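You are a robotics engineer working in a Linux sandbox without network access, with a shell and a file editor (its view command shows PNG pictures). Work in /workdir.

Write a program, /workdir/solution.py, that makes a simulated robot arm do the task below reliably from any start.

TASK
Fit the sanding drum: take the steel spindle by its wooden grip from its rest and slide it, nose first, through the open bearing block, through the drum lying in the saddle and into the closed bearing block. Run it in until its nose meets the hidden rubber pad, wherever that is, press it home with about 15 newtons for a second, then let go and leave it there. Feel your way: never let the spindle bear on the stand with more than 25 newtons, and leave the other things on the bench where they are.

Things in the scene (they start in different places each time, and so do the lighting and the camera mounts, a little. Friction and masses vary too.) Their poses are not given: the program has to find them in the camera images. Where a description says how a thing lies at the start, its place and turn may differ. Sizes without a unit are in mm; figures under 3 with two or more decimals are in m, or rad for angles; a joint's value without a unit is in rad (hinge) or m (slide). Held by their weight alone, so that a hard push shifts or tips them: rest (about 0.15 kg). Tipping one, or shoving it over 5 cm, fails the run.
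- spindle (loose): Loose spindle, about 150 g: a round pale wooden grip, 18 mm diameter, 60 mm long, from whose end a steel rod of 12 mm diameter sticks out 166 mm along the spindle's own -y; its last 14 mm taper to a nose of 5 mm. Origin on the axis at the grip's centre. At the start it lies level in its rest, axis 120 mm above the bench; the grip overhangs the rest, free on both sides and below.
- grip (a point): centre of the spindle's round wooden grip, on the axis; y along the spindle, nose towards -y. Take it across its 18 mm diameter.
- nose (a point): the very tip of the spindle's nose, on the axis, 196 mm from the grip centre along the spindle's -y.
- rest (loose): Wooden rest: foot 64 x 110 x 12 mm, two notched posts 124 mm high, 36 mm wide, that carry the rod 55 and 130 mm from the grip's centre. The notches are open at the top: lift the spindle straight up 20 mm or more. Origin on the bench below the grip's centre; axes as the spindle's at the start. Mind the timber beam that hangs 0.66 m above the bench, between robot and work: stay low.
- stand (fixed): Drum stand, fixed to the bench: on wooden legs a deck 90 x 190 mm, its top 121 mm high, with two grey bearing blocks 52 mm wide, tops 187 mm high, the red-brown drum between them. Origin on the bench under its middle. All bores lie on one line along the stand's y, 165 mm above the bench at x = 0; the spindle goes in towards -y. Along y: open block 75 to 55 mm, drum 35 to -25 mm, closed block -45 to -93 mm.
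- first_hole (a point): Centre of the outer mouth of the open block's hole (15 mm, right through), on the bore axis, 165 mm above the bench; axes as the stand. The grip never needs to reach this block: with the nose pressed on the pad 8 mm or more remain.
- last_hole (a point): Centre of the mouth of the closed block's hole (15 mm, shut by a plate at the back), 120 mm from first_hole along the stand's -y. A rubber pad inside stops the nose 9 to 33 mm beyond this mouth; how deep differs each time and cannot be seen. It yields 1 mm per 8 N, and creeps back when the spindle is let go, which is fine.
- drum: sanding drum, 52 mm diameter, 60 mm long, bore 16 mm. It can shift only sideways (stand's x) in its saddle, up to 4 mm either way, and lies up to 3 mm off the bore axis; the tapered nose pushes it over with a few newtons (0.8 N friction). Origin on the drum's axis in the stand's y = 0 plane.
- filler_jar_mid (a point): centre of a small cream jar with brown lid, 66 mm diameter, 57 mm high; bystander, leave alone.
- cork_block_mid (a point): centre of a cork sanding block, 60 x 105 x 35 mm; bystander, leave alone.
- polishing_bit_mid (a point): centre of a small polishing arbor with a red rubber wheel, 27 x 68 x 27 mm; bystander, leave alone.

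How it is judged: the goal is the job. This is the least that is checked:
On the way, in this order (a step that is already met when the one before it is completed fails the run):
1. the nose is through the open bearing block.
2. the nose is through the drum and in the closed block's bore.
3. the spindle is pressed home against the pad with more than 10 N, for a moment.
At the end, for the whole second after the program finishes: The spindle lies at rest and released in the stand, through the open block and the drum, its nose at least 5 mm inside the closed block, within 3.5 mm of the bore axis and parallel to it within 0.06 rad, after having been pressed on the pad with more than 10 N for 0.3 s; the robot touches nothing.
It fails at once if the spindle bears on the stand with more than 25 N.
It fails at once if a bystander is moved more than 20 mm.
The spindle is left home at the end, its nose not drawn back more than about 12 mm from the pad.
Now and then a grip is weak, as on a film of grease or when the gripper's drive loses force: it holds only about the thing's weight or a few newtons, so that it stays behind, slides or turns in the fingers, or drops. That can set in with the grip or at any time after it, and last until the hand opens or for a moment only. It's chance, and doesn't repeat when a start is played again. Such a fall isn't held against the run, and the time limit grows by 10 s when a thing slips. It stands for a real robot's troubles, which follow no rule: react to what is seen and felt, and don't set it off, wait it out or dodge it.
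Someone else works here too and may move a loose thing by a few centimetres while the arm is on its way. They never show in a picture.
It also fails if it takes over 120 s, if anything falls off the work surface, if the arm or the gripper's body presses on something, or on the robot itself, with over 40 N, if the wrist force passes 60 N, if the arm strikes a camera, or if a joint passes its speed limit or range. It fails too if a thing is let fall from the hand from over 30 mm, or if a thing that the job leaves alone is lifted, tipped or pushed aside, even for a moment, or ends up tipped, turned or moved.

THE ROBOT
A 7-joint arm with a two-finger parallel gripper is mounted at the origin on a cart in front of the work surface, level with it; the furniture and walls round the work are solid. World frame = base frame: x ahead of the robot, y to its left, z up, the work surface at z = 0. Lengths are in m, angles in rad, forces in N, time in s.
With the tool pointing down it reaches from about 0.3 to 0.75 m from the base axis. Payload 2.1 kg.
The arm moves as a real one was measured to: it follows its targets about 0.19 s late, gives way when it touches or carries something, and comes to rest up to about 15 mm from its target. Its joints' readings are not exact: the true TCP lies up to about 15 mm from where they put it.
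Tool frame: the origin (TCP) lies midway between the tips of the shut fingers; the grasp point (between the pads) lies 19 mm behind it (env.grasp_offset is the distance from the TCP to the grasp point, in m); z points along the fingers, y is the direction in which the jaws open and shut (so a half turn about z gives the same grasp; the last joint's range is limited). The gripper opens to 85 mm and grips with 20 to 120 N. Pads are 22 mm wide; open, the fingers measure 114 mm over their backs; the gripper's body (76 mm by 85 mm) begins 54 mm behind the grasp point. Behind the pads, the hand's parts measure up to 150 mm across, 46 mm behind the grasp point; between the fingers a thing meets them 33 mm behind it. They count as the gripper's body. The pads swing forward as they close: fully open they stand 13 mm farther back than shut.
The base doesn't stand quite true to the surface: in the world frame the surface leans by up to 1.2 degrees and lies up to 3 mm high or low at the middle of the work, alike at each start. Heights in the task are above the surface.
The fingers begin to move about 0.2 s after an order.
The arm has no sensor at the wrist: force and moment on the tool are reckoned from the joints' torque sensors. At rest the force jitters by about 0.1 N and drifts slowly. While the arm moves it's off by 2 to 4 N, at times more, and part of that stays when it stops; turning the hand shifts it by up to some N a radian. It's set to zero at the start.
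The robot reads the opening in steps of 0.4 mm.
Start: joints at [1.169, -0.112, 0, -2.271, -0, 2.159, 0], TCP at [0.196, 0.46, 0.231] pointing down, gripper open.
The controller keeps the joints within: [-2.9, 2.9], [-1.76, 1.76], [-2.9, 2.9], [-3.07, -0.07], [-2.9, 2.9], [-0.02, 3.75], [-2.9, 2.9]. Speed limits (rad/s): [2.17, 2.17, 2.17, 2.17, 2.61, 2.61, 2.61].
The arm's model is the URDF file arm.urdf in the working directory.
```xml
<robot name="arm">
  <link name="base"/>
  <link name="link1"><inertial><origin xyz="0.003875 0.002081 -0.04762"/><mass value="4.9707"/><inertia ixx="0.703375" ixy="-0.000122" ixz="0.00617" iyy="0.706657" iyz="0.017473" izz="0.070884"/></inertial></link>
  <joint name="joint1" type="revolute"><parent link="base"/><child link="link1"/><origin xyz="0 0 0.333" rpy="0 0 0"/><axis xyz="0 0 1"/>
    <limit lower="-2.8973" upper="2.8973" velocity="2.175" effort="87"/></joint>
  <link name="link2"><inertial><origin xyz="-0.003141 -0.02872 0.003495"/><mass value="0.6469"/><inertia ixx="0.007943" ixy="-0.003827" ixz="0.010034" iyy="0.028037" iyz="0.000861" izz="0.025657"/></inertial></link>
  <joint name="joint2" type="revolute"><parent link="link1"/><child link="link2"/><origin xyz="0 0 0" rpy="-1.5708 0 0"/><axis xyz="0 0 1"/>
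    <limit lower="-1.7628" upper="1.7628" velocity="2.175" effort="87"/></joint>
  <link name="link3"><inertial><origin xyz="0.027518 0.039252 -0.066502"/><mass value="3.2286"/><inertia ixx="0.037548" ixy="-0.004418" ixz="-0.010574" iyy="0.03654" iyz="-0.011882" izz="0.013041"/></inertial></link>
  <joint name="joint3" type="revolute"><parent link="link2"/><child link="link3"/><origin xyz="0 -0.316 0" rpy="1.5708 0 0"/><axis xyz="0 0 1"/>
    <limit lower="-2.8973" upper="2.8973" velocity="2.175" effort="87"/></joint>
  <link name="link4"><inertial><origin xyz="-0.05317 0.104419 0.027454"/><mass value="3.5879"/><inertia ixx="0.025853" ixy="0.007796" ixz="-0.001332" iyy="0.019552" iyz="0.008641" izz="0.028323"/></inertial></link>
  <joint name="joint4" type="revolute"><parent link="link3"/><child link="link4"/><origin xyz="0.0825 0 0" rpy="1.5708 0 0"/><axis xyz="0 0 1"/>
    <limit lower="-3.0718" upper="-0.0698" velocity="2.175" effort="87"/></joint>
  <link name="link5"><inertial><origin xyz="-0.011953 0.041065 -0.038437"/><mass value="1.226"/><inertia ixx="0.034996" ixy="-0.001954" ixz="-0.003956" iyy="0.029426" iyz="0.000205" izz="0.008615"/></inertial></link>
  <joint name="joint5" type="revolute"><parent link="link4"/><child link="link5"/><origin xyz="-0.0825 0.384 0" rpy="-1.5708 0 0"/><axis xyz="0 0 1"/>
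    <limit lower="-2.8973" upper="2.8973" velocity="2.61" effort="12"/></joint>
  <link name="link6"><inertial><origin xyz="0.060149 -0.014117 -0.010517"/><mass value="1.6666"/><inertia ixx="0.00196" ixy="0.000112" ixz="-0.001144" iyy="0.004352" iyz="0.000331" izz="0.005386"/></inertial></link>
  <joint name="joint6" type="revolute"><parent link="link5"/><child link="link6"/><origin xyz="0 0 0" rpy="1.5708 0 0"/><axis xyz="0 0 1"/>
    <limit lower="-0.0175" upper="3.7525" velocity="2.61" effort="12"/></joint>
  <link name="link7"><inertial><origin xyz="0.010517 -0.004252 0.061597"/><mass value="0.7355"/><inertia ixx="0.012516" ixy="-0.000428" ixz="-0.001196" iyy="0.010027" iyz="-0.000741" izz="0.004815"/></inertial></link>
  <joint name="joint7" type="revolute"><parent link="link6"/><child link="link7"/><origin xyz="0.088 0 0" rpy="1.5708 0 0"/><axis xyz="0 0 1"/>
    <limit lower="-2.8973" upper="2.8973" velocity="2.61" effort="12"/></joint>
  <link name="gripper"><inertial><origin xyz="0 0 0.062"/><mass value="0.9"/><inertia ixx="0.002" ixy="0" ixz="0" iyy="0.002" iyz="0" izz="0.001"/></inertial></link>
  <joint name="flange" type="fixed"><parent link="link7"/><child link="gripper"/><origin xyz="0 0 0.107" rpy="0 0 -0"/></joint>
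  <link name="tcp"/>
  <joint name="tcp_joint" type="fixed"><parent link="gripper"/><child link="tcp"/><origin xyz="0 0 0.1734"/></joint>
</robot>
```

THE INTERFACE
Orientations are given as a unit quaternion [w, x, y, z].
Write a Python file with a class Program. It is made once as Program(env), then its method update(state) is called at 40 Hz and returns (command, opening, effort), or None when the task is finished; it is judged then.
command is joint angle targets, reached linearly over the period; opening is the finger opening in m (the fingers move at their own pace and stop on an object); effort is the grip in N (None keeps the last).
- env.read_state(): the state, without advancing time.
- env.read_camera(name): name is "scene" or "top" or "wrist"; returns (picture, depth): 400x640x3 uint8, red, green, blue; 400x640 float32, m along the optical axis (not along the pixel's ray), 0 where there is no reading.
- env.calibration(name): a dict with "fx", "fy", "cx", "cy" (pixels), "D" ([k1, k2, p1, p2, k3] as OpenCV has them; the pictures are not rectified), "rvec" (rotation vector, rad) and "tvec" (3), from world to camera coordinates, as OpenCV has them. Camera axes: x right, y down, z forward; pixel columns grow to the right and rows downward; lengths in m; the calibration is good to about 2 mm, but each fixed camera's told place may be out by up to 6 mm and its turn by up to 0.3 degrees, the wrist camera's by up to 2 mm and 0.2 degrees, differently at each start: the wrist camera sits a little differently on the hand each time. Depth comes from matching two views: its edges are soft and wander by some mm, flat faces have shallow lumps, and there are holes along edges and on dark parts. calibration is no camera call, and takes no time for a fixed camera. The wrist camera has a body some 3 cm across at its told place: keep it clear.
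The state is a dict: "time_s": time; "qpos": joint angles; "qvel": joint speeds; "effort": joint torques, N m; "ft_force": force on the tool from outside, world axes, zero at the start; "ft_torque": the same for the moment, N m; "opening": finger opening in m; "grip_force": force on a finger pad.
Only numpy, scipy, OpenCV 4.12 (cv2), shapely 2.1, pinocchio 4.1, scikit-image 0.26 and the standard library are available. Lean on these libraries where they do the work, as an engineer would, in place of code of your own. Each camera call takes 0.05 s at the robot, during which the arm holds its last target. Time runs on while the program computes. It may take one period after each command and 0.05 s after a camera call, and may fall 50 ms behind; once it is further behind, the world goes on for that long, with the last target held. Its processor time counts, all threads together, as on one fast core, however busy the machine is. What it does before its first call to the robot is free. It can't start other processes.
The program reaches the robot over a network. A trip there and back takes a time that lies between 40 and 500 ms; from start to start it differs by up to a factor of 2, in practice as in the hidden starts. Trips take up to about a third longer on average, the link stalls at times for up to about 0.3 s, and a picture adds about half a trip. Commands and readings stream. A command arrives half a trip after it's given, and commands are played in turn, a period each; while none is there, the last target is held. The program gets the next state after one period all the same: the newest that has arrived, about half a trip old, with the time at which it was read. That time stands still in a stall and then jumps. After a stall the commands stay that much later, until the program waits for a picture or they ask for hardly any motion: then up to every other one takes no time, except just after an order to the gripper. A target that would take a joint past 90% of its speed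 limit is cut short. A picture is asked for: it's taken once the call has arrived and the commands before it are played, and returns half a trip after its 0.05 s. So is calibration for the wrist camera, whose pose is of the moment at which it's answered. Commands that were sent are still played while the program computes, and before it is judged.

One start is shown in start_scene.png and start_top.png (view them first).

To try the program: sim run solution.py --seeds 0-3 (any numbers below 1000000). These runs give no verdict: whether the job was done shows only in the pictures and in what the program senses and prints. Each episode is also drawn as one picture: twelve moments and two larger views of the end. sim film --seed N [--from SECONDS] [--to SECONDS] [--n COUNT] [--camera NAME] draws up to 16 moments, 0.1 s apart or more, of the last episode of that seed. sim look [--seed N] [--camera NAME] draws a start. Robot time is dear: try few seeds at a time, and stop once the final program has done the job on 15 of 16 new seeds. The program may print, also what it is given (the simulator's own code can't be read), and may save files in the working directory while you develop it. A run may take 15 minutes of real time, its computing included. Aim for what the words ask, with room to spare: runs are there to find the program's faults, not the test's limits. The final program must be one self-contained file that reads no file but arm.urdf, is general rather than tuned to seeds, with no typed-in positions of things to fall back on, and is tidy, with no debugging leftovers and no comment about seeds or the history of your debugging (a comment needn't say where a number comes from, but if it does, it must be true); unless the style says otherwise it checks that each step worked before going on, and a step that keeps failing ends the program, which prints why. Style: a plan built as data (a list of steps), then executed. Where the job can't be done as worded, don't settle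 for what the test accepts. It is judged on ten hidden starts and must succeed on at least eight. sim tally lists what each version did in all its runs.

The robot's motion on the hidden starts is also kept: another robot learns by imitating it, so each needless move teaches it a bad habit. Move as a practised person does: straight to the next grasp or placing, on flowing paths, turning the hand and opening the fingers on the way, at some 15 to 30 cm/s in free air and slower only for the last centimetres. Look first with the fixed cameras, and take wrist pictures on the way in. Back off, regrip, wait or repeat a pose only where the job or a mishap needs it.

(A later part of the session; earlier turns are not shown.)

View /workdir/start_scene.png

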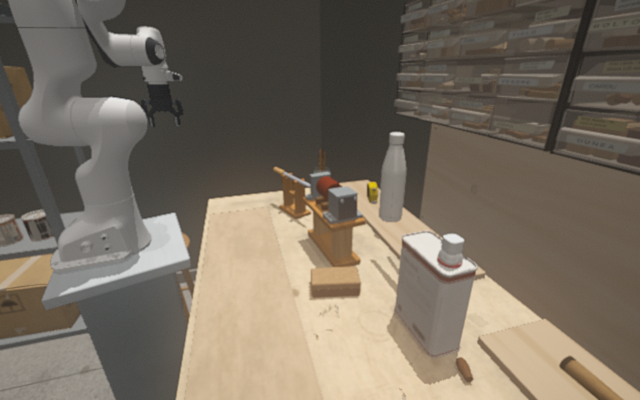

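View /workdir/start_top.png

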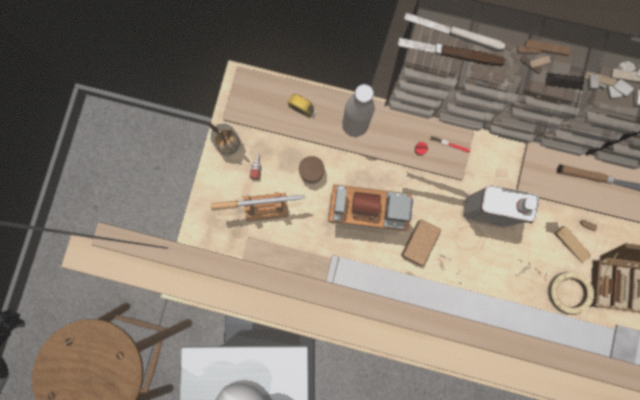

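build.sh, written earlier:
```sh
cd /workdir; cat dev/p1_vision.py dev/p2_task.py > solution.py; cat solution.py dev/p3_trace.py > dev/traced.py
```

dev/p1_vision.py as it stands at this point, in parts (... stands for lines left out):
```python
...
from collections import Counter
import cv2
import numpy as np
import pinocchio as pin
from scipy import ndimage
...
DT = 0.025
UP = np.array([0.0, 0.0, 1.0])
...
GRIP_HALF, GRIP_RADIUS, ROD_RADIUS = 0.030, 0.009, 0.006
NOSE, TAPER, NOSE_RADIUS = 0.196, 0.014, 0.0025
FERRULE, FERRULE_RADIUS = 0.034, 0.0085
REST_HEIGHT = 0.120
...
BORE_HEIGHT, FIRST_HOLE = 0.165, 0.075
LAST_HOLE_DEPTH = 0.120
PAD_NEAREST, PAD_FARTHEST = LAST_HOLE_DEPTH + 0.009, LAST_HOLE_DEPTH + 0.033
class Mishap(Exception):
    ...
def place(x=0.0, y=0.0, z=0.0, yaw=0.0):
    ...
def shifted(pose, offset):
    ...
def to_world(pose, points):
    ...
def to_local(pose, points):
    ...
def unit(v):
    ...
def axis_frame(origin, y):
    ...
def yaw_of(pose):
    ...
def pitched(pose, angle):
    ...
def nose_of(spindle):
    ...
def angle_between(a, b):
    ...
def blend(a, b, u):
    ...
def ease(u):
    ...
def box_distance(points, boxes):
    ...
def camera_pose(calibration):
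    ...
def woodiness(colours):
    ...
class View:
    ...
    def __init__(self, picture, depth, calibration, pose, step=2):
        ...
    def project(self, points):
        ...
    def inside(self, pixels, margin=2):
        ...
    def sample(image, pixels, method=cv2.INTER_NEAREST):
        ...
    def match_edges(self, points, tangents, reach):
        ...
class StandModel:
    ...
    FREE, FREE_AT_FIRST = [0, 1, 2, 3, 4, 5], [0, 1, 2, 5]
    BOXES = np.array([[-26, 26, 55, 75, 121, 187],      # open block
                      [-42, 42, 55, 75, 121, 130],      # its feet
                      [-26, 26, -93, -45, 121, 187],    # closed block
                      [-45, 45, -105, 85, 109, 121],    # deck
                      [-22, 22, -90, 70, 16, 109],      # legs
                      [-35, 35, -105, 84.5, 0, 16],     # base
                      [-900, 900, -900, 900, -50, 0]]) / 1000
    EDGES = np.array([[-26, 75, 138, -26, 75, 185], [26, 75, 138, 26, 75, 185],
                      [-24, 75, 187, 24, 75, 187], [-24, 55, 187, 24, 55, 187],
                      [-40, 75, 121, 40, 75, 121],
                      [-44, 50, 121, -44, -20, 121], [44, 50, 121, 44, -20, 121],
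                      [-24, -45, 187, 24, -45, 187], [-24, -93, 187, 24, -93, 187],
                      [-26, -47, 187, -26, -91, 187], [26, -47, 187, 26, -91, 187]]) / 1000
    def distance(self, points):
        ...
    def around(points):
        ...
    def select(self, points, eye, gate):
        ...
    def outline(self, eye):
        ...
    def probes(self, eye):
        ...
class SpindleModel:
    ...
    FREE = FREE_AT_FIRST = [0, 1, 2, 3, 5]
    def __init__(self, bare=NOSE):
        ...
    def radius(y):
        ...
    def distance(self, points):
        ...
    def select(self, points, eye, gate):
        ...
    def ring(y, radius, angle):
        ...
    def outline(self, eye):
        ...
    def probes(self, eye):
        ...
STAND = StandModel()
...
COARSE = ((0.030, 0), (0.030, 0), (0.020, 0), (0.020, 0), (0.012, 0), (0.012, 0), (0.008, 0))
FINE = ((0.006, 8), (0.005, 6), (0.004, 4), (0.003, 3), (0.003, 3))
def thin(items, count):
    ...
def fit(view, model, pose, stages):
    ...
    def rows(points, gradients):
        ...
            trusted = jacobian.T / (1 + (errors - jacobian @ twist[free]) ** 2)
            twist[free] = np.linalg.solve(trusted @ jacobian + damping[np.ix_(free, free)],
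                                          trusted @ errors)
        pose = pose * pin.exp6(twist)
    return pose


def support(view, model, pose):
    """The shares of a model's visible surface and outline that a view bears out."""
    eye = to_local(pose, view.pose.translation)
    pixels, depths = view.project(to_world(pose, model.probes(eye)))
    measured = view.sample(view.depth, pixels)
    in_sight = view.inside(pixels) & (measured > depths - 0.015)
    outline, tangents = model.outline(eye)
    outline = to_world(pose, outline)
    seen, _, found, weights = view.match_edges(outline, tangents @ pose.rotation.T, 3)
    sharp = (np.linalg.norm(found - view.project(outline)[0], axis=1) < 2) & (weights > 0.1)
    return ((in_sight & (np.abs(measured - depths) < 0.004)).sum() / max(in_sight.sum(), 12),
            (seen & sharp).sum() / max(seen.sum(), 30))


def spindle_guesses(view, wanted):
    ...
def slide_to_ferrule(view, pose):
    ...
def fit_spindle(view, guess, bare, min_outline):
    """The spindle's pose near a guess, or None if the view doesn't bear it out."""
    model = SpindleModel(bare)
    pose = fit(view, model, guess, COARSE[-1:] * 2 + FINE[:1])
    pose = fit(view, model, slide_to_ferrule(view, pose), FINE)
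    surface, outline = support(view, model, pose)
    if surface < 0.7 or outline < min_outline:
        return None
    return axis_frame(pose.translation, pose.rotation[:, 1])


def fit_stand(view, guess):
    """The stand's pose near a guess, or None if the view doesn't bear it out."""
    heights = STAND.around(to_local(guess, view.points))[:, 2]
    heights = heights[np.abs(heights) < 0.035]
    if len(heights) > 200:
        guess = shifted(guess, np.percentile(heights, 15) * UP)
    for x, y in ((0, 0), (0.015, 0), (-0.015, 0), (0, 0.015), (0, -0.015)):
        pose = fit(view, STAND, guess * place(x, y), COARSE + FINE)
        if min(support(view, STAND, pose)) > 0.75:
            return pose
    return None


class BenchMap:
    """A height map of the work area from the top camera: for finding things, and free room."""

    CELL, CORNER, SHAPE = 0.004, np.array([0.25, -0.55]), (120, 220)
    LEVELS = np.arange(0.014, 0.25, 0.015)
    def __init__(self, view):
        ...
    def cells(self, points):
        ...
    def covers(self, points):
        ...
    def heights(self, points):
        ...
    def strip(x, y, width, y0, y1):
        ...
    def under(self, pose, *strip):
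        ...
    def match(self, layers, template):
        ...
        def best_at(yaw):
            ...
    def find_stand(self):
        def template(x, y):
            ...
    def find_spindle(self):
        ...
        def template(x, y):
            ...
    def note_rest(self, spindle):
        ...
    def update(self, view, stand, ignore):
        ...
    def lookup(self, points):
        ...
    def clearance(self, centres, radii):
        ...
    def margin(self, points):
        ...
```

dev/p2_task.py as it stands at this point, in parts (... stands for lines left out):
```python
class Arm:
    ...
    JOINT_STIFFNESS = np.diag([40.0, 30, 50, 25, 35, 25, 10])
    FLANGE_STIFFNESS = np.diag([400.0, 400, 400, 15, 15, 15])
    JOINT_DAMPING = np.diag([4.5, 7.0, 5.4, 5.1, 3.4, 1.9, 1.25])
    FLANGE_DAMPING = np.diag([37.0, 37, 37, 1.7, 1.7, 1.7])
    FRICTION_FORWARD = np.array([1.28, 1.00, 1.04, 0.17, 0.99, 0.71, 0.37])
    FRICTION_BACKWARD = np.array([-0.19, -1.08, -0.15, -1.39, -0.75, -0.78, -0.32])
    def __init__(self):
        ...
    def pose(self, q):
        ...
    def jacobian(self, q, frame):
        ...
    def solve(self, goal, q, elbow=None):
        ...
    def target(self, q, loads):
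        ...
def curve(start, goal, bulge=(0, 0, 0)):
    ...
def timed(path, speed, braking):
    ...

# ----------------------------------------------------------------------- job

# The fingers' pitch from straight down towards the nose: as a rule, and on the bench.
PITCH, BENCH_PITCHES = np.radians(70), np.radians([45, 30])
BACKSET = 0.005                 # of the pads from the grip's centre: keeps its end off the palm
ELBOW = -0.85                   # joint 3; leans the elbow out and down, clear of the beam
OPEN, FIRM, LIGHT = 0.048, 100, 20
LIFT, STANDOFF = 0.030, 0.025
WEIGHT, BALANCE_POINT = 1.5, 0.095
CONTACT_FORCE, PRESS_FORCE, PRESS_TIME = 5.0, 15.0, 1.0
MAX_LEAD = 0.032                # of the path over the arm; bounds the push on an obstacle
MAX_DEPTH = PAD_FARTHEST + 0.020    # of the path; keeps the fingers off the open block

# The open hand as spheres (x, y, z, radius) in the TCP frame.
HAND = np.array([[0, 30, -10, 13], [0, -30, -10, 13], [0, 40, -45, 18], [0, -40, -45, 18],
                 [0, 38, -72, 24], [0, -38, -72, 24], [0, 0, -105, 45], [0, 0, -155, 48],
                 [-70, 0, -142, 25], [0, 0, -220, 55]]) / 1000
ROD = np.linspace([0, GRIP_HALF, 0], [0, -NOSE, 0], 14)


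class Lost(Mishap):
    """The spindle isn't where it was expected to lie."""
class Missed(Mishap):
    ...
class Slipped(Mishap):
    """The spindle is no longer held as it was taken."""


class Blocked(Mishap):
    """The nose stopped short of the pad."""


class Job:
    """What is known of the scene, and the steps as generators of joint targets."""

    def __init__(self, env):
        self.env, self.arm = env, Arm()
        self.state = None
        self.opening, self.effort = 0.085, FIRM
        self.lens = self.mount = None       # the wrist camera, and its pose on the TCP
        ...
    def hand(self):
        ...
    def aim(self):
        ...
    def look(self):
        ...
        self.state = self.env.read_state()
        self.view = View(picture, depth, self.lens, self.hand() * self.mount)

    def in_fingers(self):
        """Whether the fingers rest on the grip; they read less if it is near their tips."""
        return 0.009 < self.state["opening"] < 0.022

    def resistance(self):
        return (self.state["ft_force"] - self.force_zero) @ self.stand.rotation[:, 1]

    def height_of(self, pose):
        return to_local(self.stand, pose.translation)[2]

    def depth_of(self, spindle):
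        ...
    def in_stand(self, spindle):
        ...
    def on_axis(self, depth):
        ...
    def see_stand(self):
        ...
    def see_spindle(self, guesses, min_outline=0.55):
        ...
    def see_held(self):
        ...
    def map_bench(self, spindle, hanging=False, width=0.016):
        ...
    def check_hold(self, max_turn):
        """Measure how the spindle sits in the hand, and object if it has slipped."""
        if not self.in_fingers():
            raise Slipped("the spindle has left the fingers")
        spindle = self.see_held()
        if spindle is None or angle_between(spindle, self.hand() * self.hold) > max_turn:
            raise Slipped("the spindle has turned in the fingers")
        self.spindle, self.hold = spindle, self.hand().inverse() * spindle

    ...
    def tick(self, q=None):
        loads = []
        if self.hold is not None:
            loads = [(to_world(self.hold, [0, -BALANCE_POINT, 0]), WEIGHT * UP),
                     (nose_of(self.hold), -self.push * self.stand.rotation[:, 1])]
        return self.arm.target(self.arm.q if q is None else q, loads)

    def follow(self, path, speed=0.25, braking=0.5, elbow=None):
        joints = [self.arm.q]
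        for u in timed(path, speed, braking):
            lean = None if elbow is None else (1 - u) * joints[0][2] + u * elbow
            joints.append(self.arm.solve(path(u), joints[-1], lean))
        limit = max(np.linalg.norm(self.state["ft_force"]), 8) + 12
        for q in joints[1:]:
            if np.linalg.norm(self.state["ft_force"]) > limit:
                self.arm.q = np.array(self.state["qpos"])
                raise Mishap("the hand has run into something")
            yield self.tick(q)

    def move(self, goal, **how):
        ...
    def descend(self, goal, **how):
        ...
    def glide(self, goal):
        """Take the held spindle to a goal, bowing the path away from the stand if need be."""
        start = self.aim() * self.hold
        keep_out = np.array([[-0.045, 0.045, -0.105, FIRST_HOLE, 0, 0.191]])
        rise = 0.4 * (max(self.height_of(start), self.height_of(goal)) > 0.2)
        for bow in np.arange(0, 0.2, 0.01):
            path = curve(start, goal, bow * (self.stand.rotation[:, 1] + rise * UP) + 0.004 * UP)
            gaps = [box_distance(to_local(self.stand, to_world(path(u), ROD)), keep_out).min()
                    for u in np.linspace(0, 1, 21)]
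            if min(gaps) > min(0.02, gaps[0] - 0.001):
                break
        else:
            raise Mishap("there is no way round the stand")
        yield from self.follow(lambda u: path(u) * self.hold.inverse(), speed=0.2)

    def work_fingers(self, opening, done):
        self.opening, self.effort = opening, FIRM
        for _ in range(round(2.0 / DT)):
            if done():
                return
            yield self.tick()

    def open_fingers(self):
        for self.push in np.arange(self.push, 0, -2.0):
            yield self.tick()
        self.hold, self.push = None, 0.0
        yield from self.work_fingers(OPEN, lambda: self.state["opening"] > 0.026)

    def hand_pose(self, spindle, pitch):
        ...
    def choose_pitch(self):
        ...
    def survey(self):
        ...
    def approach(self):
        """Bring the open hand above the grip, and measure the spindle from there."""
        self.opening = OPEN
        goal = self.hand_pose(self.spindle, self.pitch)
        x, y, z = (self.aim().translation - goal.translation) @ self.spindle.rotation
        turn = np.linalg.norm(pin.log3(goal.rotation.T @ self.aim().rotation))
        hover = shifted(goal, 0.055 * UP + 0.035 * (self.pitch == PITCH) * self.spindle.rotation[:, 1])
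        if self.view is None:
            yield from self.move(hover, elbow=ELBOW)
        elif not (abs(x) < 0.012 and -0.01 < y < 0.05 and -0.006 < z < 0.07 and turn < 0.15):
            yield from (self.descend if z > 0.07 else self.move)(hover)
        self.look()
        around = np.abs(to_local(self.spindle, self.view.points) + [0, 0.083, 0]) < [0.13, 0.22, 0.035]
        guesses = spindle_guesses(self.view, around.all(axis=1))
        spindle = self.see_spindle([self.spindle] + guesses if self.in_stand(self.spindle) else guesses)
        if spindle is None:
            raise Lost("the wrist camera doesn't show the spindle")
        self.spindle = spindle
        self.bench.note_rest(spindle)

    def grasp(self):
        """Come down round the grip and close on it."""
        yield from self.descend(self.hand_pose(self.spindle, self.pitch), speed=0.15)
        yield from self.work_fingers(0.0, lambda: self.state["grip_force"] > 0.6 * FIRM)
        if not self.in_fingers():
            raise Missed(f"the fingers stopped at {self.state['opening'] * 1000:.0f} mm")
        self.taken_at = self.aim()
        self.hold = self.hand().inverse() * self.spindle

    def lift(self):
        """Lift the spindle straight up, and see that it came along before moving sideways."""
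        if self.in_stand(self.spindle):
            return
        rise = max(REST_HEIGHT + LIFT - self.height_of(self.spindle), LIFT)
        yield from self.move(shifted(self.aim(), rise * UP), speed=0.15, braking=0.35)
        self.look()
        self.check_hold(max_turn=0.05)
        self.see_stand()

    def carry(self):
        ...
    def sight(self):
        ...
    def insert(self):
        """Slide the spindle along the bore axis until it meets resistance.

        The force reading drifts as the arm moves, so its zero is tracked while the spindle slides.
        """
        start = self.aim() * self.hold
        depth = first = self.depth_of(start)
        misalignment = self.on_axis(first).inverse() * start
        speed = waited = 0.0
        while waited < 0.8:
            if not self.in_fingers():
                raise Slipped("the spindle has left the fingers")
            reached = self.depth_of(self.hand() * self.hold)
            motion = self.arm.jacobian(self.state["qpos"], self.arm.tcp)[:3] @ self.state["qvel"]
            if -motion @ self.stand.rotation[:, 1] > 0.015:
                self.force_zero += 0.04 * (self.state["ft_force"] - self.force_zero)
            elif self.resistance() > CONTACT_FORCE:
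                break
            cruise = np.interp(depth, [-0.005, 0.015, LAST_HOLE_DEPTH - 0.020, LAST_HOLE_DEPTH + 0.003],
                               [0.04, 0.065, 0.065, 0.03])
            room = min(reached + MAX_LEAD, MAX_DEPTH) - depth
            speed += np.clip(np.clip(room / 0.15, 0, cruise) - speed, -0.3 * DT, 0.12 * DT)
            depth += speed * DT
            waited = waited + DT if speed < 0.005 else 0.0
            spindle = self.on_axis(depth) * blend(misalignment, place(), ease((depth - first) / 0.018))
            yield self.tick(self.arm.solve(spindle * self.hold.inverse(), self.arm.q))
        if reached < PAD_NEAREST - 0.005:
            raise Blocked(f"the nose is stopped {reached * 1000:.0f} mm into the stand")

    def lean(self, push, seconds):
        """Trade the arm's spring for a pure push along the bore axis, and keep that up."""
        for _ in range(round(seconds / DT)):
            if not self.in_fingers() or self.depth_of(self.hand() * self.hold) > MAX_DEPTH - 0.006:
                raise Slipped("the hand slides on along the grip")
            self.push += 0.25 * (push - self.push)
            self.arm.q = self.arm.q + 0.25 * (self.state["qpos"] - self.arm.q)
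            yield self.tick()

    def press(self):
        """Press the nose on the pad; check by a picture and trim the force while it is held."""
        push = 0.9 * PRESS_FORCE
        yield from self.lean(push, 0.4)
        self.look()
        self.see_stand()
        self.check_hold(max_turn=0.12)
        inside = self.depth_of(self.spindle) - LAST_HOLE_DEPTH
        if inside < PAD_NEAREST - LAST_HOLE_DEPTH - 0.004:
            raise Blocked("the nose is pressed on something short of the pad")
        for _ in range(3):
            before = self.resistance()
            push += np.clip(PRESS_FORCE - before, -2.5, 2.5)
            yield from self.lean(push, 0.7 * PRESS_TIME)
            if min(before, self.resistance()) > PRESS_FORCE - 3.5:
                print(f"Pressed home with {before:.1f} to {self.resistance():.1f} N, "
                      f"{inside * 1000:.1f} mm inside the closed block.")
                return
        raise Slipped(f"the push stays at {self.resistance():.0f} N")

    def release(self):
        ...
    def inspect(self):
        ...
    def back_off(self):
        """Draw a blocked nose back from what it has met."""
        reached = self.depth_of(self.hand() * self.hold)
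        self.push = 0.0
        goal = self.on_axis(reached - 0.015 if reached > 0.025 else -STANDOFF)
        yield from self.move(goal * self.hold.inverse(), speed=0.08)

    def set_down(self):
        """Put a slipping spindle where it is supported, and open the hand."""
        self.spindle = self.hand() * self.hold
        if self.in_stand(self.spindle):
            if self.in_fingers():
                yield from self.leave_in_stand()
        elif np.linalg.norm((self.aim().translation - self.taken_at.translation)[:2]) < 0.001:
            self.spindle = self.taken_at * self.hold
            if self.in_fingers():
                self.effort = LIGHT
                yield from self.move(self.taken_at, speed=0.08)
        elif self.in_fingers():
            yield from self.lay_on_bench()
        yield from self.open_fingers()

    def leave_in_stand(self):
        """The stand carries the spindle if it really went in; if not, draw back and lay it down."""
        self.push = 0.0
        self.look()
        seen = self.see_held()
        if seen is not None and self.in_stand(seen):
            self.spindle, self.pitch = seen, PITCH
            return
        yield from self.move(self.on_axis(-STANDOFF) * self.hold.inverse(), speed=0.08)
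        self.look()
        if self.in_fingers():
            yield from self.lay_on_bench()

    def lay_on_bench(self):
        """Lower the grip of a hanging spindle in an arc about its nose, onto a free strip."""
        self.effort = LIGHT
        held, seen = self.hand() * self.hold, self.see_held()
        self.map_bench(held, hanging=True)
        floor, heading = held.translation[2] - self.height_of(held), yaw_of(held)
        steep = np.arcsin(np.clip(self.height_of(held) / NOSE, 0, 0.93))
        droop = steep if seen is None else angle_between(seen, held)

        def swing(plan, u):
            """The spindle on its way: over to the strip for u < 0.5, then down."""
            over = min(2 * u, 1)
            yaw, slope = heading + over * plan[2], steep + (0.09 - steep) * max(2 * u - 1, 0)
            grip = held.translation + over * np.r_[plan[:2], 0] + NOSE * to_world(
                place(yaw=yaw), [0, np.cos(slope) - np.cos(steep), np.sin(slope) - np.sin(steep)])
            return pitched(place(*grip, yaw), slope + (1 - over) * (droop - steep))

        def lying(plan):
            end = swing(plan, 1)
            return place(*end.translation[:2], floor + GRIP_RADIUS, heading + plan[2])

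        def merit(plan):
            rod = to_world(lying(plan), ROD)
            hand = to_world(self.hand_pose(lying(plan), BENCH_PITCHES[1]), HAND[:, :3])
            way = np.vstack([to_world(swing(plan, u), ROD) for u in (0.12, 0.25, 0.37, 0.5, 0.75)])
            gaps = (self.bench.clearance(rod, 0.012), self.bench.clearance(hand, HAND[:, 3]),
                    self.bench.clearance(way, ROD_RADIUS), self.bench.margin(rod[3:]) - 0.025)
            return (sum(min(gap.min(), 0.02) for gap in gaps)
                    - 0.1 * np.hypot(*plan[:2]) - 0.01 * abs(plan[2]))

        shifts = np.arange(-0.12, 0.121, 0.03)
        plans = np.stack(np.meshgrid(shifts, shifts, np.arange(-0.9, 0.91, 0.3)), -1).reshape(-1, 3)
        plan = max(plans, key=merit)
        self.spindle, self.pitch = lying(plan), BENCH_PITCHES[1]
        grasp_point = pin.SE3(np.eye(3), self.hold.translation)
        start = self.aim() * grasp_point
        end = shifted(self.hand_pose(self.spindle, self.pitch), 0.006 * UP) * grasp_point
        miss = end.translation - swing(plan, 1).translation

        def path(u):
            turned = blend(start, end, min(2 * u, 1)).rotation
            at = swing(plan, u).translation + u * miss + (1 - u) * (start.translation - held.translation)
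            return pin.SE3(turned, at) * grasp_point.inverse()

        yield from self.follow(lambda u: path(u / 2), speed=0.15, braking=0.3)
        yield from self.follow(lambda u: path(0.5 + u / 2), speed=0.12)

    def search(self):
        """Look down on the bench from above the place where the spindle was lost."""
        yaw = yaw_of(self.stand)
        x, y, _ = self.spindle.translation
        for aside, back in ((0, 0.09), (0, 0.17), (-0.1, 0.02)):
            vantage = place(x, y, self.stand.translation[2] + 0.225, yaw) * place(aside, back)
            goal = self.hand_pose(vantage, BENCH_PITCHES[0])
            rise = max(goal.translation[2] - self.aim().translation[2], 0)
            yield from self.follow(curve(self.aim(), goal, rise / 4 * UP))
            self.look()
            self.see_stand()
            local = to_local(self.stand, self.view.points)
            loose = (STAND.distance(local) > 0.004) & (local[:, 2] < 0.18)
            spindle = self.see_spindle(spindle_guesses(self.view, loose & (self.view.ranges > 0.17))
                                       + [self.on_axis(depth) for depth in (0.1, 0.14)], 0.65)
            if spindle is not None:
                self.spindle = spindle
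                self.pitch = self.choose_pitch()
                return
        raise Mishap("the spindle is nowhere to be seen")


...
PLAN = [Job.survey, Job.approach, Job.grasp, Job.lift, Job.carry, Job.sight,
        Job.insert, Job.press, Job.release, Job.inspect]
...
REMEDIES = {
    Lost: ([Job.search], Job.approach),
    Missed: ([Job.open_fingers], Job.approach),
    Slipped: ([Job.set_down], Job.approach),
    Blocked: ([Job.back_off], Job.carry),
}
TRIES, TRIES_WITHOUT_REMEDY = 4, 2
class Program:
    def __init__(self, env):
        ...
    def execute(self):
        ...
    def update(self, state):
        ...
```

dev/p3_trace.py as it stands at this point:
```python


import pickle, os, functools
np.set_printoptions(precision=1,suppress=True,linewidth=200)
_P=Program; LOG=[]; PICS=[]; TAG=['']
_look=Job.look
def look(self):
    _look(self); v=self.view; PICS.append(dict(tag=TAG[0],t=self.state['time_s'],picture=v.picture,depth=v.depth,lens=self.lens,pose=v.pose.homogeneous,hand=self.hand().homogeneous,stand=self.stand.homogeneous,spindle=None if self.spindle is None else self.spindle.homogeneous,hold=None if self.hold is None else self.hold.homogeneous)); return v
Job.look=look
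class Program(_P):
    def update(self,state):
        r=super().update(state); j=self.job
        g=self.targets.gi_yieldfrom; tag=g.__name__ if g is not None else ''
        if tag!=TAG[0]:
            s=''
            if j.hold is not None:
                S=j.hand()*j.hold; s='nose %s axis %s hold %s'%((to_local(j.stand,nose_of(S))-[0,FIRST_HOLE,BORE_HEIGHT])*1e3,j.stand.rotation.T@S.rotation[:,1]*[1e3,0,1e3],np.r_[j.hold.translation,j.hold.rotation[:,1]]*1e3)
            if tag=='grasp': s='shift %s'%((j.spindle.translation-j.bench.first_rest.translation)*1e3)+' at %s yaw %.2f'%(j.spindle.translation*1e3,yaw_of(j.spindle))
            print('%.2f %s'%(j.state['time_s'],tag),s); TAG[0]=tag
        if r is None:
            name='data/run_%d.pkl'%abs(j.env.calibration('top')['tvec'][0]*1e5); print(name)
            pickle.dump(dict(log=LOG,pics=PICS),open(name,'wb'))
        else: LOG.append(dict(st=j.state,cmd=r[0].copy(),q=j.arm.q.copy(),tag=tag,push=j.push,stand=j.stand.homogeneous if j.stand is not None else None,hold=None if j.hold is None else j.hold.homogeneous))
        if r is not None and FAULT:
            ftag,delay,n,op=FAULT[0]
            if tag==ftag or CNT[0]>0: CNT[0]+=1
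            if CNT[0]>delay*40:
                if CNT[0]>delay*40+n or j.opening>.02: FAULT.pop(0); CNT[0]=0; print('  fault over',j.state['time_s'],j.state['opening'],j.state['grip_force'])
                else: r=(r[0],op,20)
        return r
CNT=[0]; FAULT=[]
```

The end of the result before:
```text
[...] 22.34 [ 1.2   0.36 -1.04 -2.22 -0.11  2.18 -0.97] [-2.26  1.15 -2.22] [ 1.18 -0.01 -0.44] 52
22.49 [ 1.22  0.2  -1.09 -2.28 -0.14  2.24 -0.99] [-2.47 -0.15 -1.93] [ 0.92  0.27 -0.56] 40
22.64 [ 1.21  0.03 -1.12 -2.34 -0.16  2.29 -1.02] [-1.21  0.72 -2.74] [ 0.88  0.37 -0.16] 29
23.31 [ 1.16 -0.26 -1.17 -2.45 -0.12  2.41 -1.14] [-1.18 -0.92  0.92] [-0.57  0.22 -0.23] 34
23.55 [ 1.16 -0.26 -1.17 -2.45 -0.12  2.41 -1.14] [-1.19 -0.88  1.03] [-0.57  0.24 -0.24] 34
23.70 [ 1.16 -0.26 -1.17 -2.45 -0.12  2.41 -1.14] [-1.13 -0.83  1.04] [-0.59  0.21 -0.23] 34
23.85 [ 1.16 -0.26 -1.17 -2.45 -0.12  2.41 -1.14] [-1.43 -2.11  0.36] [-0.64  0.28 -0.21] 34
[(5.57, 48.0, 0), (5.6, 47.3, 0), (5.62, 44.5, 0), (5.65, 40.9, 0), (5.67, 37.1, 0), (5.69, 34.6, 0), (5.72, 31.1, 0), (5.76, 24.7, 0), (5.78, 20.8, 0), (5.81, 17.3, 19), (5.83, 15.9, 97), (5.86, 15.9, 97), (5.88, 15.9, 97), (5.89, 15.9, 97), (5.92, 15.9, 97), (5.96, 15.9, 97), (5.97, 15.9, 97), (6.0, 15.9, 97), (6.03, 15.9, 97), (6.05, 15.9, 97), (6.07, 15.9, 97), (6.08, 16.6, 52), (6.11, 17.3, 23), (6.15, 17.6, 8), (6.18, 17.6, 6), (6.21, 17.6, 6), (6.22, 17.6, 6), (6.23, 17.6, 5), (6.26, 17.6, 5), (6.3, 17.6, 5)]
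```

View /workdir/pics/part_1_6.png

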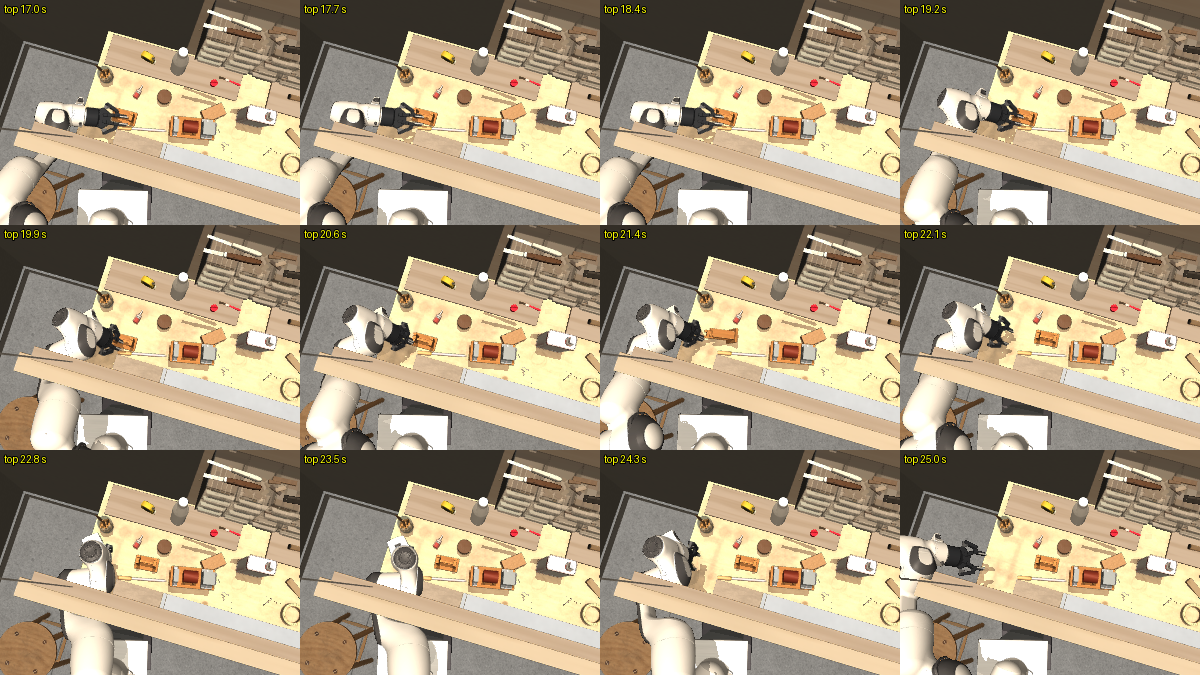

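```bash
cd /workdir; python - <<'E'
def sub(s,a,b):
    assert s.count(a)==1,(s.count(a),a); return s.replace(a,b)
s=open('dev/p1_vision.py').read()
s=sub(s,"LEVELS = np.arange(0.014, 0.25, 0.015)","LEVELS = np.geomspace(0.012, 0.25, 24)")
s=sub(s,'''    if surface < 0.7 or outline < min_outline:
        return None''','''    grip, _ = support(view, SpindleModel(GRIP_HALF), pose, min_probes=5)
    if min(surface, grip) < 0.7 or outline < min_outline:
        return None''')
s=sub(s,"def support(view, model, pose):","def support(view, model, pose, min_probes=12):")
s=sub(s,"max(in_sight.sum(), 12)","max(in_sight.sum(), min_probes)")
open('dev/p1_vision.py','w').write(s)

s=open('dev/p2_task.py').read()
s=sub(s,"OPEN, FIRM, LIGHT = 0.048, 100, 20\n","OPEN, BENCH_OPEN = 0.048, 0.034\nFIRM, LIGHT, WEAK = 100, 20, 15     # grip forces; a weak grip can't hold the spindle level\n")
s=sub(s,'''# The open hand as spheres (x, y, z, radius) in the TCP frame.
HAND = np.array([[0, 30, -10, 13], [0, -30, -10, 13], [0, 40, -45, 18], [0, -40, -45, 18],
                 [0, 38, -72, 24], [0, -38, -72, 24],''','''# The half-open hand as spheres (x, y, z, radius) in the TCP frame, fingertips first.
HAND = np.array([[0, 20, -10, 12], [0, -20, -10, 12], [0, 32, -45, 18], [0, -32, -45, 18],
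                 [0, 40, -72, 24], [0, -40, -72, 24],''')
s=sub(s,'''    def resistance(self):''','''    def check_grip(self):
        if not self.in_fingers():
            raise Slipped("the spindle has left the fingers")
        if self.state["grip_force"] < WEAK:
            raise Slipped("the grip has gone weak")

    def resistance(self):''')
s=sub(s,'''        if not self.in_fingers():
            raise Slipped("the spindle has left the fingers")
        spindle = self.see_held()''','''        self.check_grip()
        spindle = self.see_held()''')
s=sub(s,"def follow(self, path, speed=0.25, braking=0.5, elbow=None):","def follow(self, path, speed=0.25, braking=0.5, elbow=None, carrying=False):")
s=sub(s,'''                raise Mishap("the hand has run into something")
''','''                raise Mishap("the hand has run into something")
            if carrying:
                self.check_grip()
''')
s=sub(s,"self.hold.inverse(), speed=0.2)","self.hold.inverse(), speed=0.2, carrying=True)")
s=sub(s,"rise * UP), speed=0.15, braking=0.35)","rise * UP), speed=0.15, braking=0.35, carrying=True)")
s=sub(s,'''        yield from self.work_fingers(OPEN, lambda''','''        yield from self.work_fingers(self.open_width(), lambda''')
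s=sub(s,'''    def open_fingers(self):''','''    def open_width(self):
        return OPEN if self.pitch == PITCH else BENCH_OPEN

    def open_fingers(self):''')
s=sub(s,"        self.opening = OPEN\n","        self.opening = self.open_width()\n")
s=sub(s,'''            if not self.in_fingers():
                raise Slipped("the spindle has left the fingers")
            reached = self.depth_of(self.hand() * self.hold)
''','''            reached = self.depth_of(self.hand() * self.hold)
            # Half way in, a weak grip is carried on with: the stand can't yet bear the spindle alone.
            if not (self.in_fingers() and 0 < reached < 0.08):
                self.check_grip()
''')
s=sub(s,'''            if not self.in_fingers() or self.depth_of(self.hand() * self.hold) > MAX_DEPTH - 0.006:
''','''            self.check_grip()
            if self.depth_of(self.hand() * self.hold) > MAX_DEPTH - 0.006:
''')
s=sub(s,"            push += np.clip(PRESS_FORCE - before, -2.5, 2.5)\n","            push = min(push + np.clip(PRESS_FORCE - before, -2.5, 2.5), PRESS_FORCE + 3)\n")
a=s.index("    def set_down("); b=s.index("    def search(")
s=s[:a]+'''    def set_down(self):
        """Put a slipping spindle where it is supported, and open the hand."""
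        self.push = 0.0
        yield self.tick()
        self.look()
        self.spindle, known = self.hand() * self.hold, True
        if self.in_stand(self.spindle):
            seen = self.see_held()
            if seen is not None and self.in_stand(seen):
                self.spindle, self.pitch = seen, PITCH
            else:
                yield from self.move(self.on_axis(-STANDOFF) * self.hold.inverse(), speed=0.08)
                self.look()
                known = yield from self.lay_on_bench()
        elif np.linalg.norm((self.aim().translation - self.taken_at.translation)[:2]) < 0.002:
            self.spindle = self.taken_at * self.hold
            if self.in_fingers():
                self.effort = LIGHT
                yield from self.move(self.taken_at, speed=0.08)
        else:
            known = yield from self.lay_on_bench()
        yield from self.open_fingers()
        if not known:
            raise Lost("the spindle has dropped")

    def lay_on_bench(self):
        """Lay a hanging spindle on a free strip of the bench; False if it has already dropped."""
        self.spindle = held = self.hand() * self.hold
        if not self.in_fingers():
            return False
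        seen = self.see_held()
        self.map_bench(held, hanging=True)
        droop = None if seen is None else angle_between(seen, held)
        shifts, turns = np.arange(-0.12, 0.121, 0.03), np.arange(-0.9, 0.91, 0.3)
        way = max((LayDown(held, self.height_of(held), droop, (x, y, 0), turn)
                   for x in shifts for y in shifts for turn in turns), key=self.merit)
        self.spindle, self.pitch, self.effort = way.lying(), BENCH_PITCHES[1], LIGHT
        pivot = pin.SE3(np.eye(3), self.hold.translation)
        start = self.aim() * pivot
        end = shifted(self.hand_pose(self.spindle, self.pitch), 0.006 * UP) * pivot
        first, last = start.translation - way.at(0).translation, end.translation - way.at(2).translation

        def path(u):
            at = way.at(u).translation + first + u / 2 * (last - first)
            return pin.SE3(blend(start, end, min(u, 1)).rotation, at) * pivot.inverse()

        yield from self.follow(path, speed=0.15, braking=0.3)
        yield from self.follow(lambda u: path(1 + u), speed=0.12)
        return True

    def merit(self, way):
        """Room for spindle and hand counts first, then a short way."""
        lying = way.lying()
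        rod = to_world(lying, ROD)
        hand = to_world(self.hand_pose(lying, BENCH_PITCHES[1]), HAND[:, :3])
        swept = np.vstack([to_world(way.at(u), ROD) for u in (0.25, 0.5, 0.75, 1, 1.5)])
        hands = np.vstack([hand + way.at(u).translation - way.at(2).translation
                           for u in (0.7, 1, 1.2, 1.4, 1.6, 1.8, 2)])
        gaps = (self.bench.clearance(rod, 0.012), self.bench.clearance(swept, ROD_RADIUS),
                self.bench.clearance(hands, np.tile(HAND[:, 3], 7)), self.bench.margin(rod[3:]) - 0.025)
        room = [min(gap.min(), 0.02) for gap in gaps]
        return sum(room) + 2 * min(room) - 0.1 * np.linalg.norm(way.shift) - 0.01 * abs(way.turn)

'''+s[b:]
s=sub(s,'''class Job:
''','''class LayDown:
    """A way down for a hanging spindle: over to a strip of bench, then an arc about its nose."""

    def __init__(self, held, height, droop, shift, turn):
        self.grip, self.floor = held.translation, held.translation[2] - height
        self.steep = np.arcsin(np.clip(height / NOSE, 0, 0.93))     # with the nose on the bench
        self.droop = self.steep if droop is None else droop
        self.heading, self.shift, self.turn = yaw_of(held), np.array(shift), turn

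    def at(self, u):
        """The spindle's pose: on its way over for u in 0..1, going down for u in 1..2."""
        over, down = min(u, 1), max(u - 1, 0)
        level = place(*(self.grip + over * self.shift), self.heading + over * self.turn)
        slope = self.steep + down * (0.09 - self.steep)
        arc = NOSE * np.array([0, np.cos(slope) - np.cos(self.steep), np.sin(slope) - np.sin(self.steep)])
        return pitched(level * place(*arc), slope + (1 - over) * (self.droop - self.steep))

    def lying(self):
        return place(*self.at(2).translation[:2], self.floor + GRIP_RADIUS, self.heading + self.turn)


class Job:
''')
s=sub(s,"        yaw = yaw_of(self.stand)\n","        self.opening, yaw = OPEN, yaw_of(self.stand)\n")
open('dev/p2_task.py','w').write(s)
s=open('dev/p3_trace.py').read()
s=sub(s,"        r=super().update(state)","        if GREASE: state=dict(state,grip_force=97 if state['opening']<.0215 and self.job.opening==0 else state['grip_force'])\n        r=super().update(state)")
s=sub(s,"CNT=[0]; FAULT=[]","""CNT=[0]; FAULT=[]; GREASE=False
_cg=Job.check_grip
def cg(self):
    if GREASE: self.state=dict(self.state,grip_force=97)
    _cg(self)
Job.check_grip=cg""")
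s=sub(s,"                else: r=(r[0],op,20)","                else: r=(r[0],op,20)")
open('dev/p3_trace.py','w').write(s)
E
cat > dev/fault.sh <<'E'
cd /workdir; (cat dev/traced.py; echo "FAULT+=[$1]; GREASE=${3:-False}") > dev/faulty.py; sim run dev/faulty.py --seeds $2 | cut -c1-105
E
sh dev/build.sh; sh dev/fault.sh "('carry',0.3,16,0.025)" 6;  sh dev/fault.sh "('carry',0.5,400,0.0179)" 7 True; sh dev/fault.sh "('insert',1.5,400,0.0179)" 8 True; sh dev/fault.sh "('lift',0,400,0.0179)" 10 True
```

```text
seed 6: ran (13.36 s, 0.99 s of it while the program computed)
  peaks (forces smoothed over 0.04 s; joint_speed as a share of its limit): {'wrist_N': 3.26, 'joint_spee
  printed:
    0.00 survey 
    0.89 approach 
    3.99 grasp shift [3.1 4.5 6.5] at [515.3  47.5 126.5] yaw -0.21
    5.58 lift nose [ 40.3 118.8 -40.2] axis [206.2   0.    8.4] hold [  -0.9   -0.1  -14.8  345.3   -0.7 
    6.60 carry nose [ 17.5 117.7 -14.6] axis [158.5   0.    0.1] hold [  -0.2   -0.7  -14.1  343.8    2.9
      fault over 7.3583 0.015885 97.39306926727295
    Trouble in carry: the grip has gone weak.
    7.51 set_down nose [ 8.4 59.5 -0.1] axis [65.2  0.   3.8] hold [  -0.2   -0.7  -14.1  343.8    2.9 -9
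    Trouble in set_down: the spindle has dropped.
    8.75 search 
    Trouble in search: the hand has no room at the grip.
    Giving up, search keeps failing: the hand has no room at the grip.
    11.59  
    data/run_17574.pkl
seed 6 drawn, picture: /workdir/pics/film_28_6.png
1 run
seed 7: ran (32.16 s, 1.2 s of it while the program computed)
  peaks (forces smoothed over 0.04 s; joint_speed as a share of its limit): {'wrist_N': 20.58, 'joint_spe
  printed:
    0.00 survey 
    0.72 approach 
    3.62 grasp shift [ 3.6 -1.3  4.6] at [521.7   7.7 124.6] yaw -0.02
    5.10 lift nose [ 28.2  55.1 -42.5] axis [-101.6    0.    10.6] hold [  -1.4   -0.6  -14.2  343.6   -0
    5.93 carry nose [ 24.3  51.5 -15.5] axis [-64.3   0.    2.1] hold [  -1.1    0.4  -13.3  341.1    7.2
    6.98 insert nose [-2.1 24.2 -0.5] axis [-3.6  0.   3.1] hold [  -1.1   -0.3  -13.2  341.7    3.3 -939
    Trouble in press: the hand slides on along the grip.
    12.47 set_down nose [   9.2 -176.5   45.1] axis [  1.7   0.  -70. ] hold [  -1.1   -0.3  -13.2  341.7
      fault over 16.75 0.018003 97
    17.64 grasp shift [ -67.    20.1 -107.6] at [451.2  29.1  12.4] yaw -0.09
    18.77 lift nose [ -62.1   65.2 -161.1] axis [-0.3  0.  21.2] hold [   2.5    0.3   -2.6  868.    -0.8
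    20.38 carry nose [-60.6  69.4 -21. ] axis [-3.7  0.  39.5] hold [   2.5   -0.2   -2.1  860.2   -3.4 -
    22.13 sight nose [  3.5 -56.4  55.5] axis [-5.4  0.   5.7] hold [   2.6    0.1   -2.3  859.1   -0.7 -
    23.21 insert nose [ 2.6 32.5 12. ] axis [-4.7  0.  -1. ] hold [   2.6    0.1   -2.3  859.1   -0.7 -51
    27.31 press nose [  -1.  -141.6   -3.7] axis [4.  0.  7.5] hold [   2.6    0.1   -2.3  859.1   -0.7 -
    Pressed home with 14.2 to 15.5 N, 24.3 mm inside the closed block.
    28.88 release nose [  -3.2 -144.4    0.8] axis [ 27.    0.  -18.4] hold [   2.5    0.    -2.2  871.2 
    30.32 inspect 
    Left 22.1 mm inside the closed block.
    30.70  
    data/run_17197.pkl
seed 7 drawn, picture: /workdir/pics/film_29_7.png
1 run
seed 8: ran (17.48 s, 1.44 s of it while the program computed)
  peaks (forces smoothed over 0.04 s; joint_speed as a share of its limit): {'wrist_N': 43.78, 'joint_spe
  printed:
    0.00 survey 
    0.66 approach 
    3.39 grasp shift [5.  6.1 4.9] at [476.2  82.9 124.9] yaw -0.04
    4.79 lift nose [ 30.8  14.1 -41.9] axis [35.2  0.   9.3] hold [  -1.4    0.8  -15.9  342.6   -1.4 -93
    5.58 carry nose [ 24.3  10.4 -15.3] axis [80.5  0.   1.5] hold [  -1.1    0.7  -14.3  340.3    7.3 -9
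    6.58 insert nose [-3.3 24.7  0.9] axis [-12.3   0.    4.4] hold [  -1.1    0.6  -14.2  339.9    6.9 -
    10.43 press nose [  -0.3 -135.9   -0.6] axis [-1.7  0.   2.7] hold [  -1.1    0.6  -14.2  339.9    6.
    Trouble in press: the hand slides on along the grip.
    12.70 set_down nose [  -7.4 -168.1   14.2] axis [ 27.8   0.  -26.9] hold [  -0.7    0.1  -15.2  345.1
    Trouble in set_down: the hand has run into something.
    Giving up, set_down keeps failing: the hand has run into something.
    16.00  nose [ -56.9 -114.3  -71.8] axis [361.3   0.  408.3] hold [  -0.7    0.1  -15.2  345.1   10.  
    data/run_15114.pkl
seed 8 drawn, picture: /workdir/pics/film_30_8.png
1 run
seed 10: ran (32.66 s, 0.82 s of it while the program computed)
  peaks (forces smoothed over 0.04 s; joint_speed as a share of its limit): {'wrist_N': 16.35, 'joint_spe
  printed:
    0.00 survey 
    0.91 approach 
    3.74 grasp shift [ 4.  -2.2  6.6] at [554.5 138.4 126.6] yaw -0.07
    5.33 lift nose [ 71.2 127.9 -39.5] axis [-54.2   0.    5.8] hold [  -0.7    0.9  -16.1  345.1   -2.3 
    Trouble in lift: the spindle has turned in the fingers.
    6.46 set_down nose [ 70.8 128.   -5.9] axis [-54.4   0.    0.2] hold [  -0.7    0.9  -16.1  345.1   -
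      fault over 7.8 0.018003 97
    8.97 grasp shift [ 4.8 -1.1  5.4] at [555.3 139.4 125.4] yaw -0.07
    10.39 lift nose [ 71.5 129.1 -40.6] axis [-52.7   0.    5.4] hold [  -0.4   -0.1  -14.7  344.5   -1.4
    Trouble in lift: the spindle has turned in the fingers.
    11.38 set_down nose [ 70.2 128.5  -9.3] axis [-52.    0.    2.8] hold [  -0.4   -0.1  -14.7  344.5   
    13.88 grasp shift [ 5.9 -0.9  5.7] at [556.4 139.7 125.7] yaw -0.06
    15.32 lift nose [ 73.6 129.5 -40.8] axis [-57.6   0.    7.2] hold [  -0.8    0.7  -15.2  343.1   -1.8
    Trouble in lift: the spindle has turned in the fingers.
    16.32 set_down nose [ 72.6 129.   -9.7] axis [-56.8   0.    7.5] hold [  -0.8    0.7  -15.2  343.1   
    18.77 grasp shift [ 7.3 -0.8  5.6] at [557.7 139.8 125.6] yaw -0.07
    20.18 lift nose [ 74.3 129.8 -40.8] axis [-54.5   0.    7.1] hold [  -0.5   -0.   -14.7  344.7   -1.5
    21.22 carry nose [ 68.  130.6 -15. ] axis [-36.9   0.    3.7] hold [  -0.7    0.8  -14.1  342.6    0.
    22.87 insert nose [-3.1 21.9  1.2] axis [ 4.3  0.  -1.2] hold [  -0.6    1.   -14.   343.     3.  -93
    27.29 press nose [  -1.7 -147.3   -1.7] axis [2.  0.  1.8] hold [  -0.6    1.   -14.   343.     3.  -
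    Pressed home with 15.8 to 16.0 N, 28.8 mm inside the closed block.
    29.07 release nose [   1.2 -148.8    1.4] axis [ -1.1   0.  -10.2] hold [  -0.5    0.9  -14.1  354.7 
    30.60 inspect 
    Left 25.1 mm inside the closed block.
    31.15  
    data/run_16089.pkl
seed 10 drawn, picture: /workdir/pics/film_31_10.png
1 run
```

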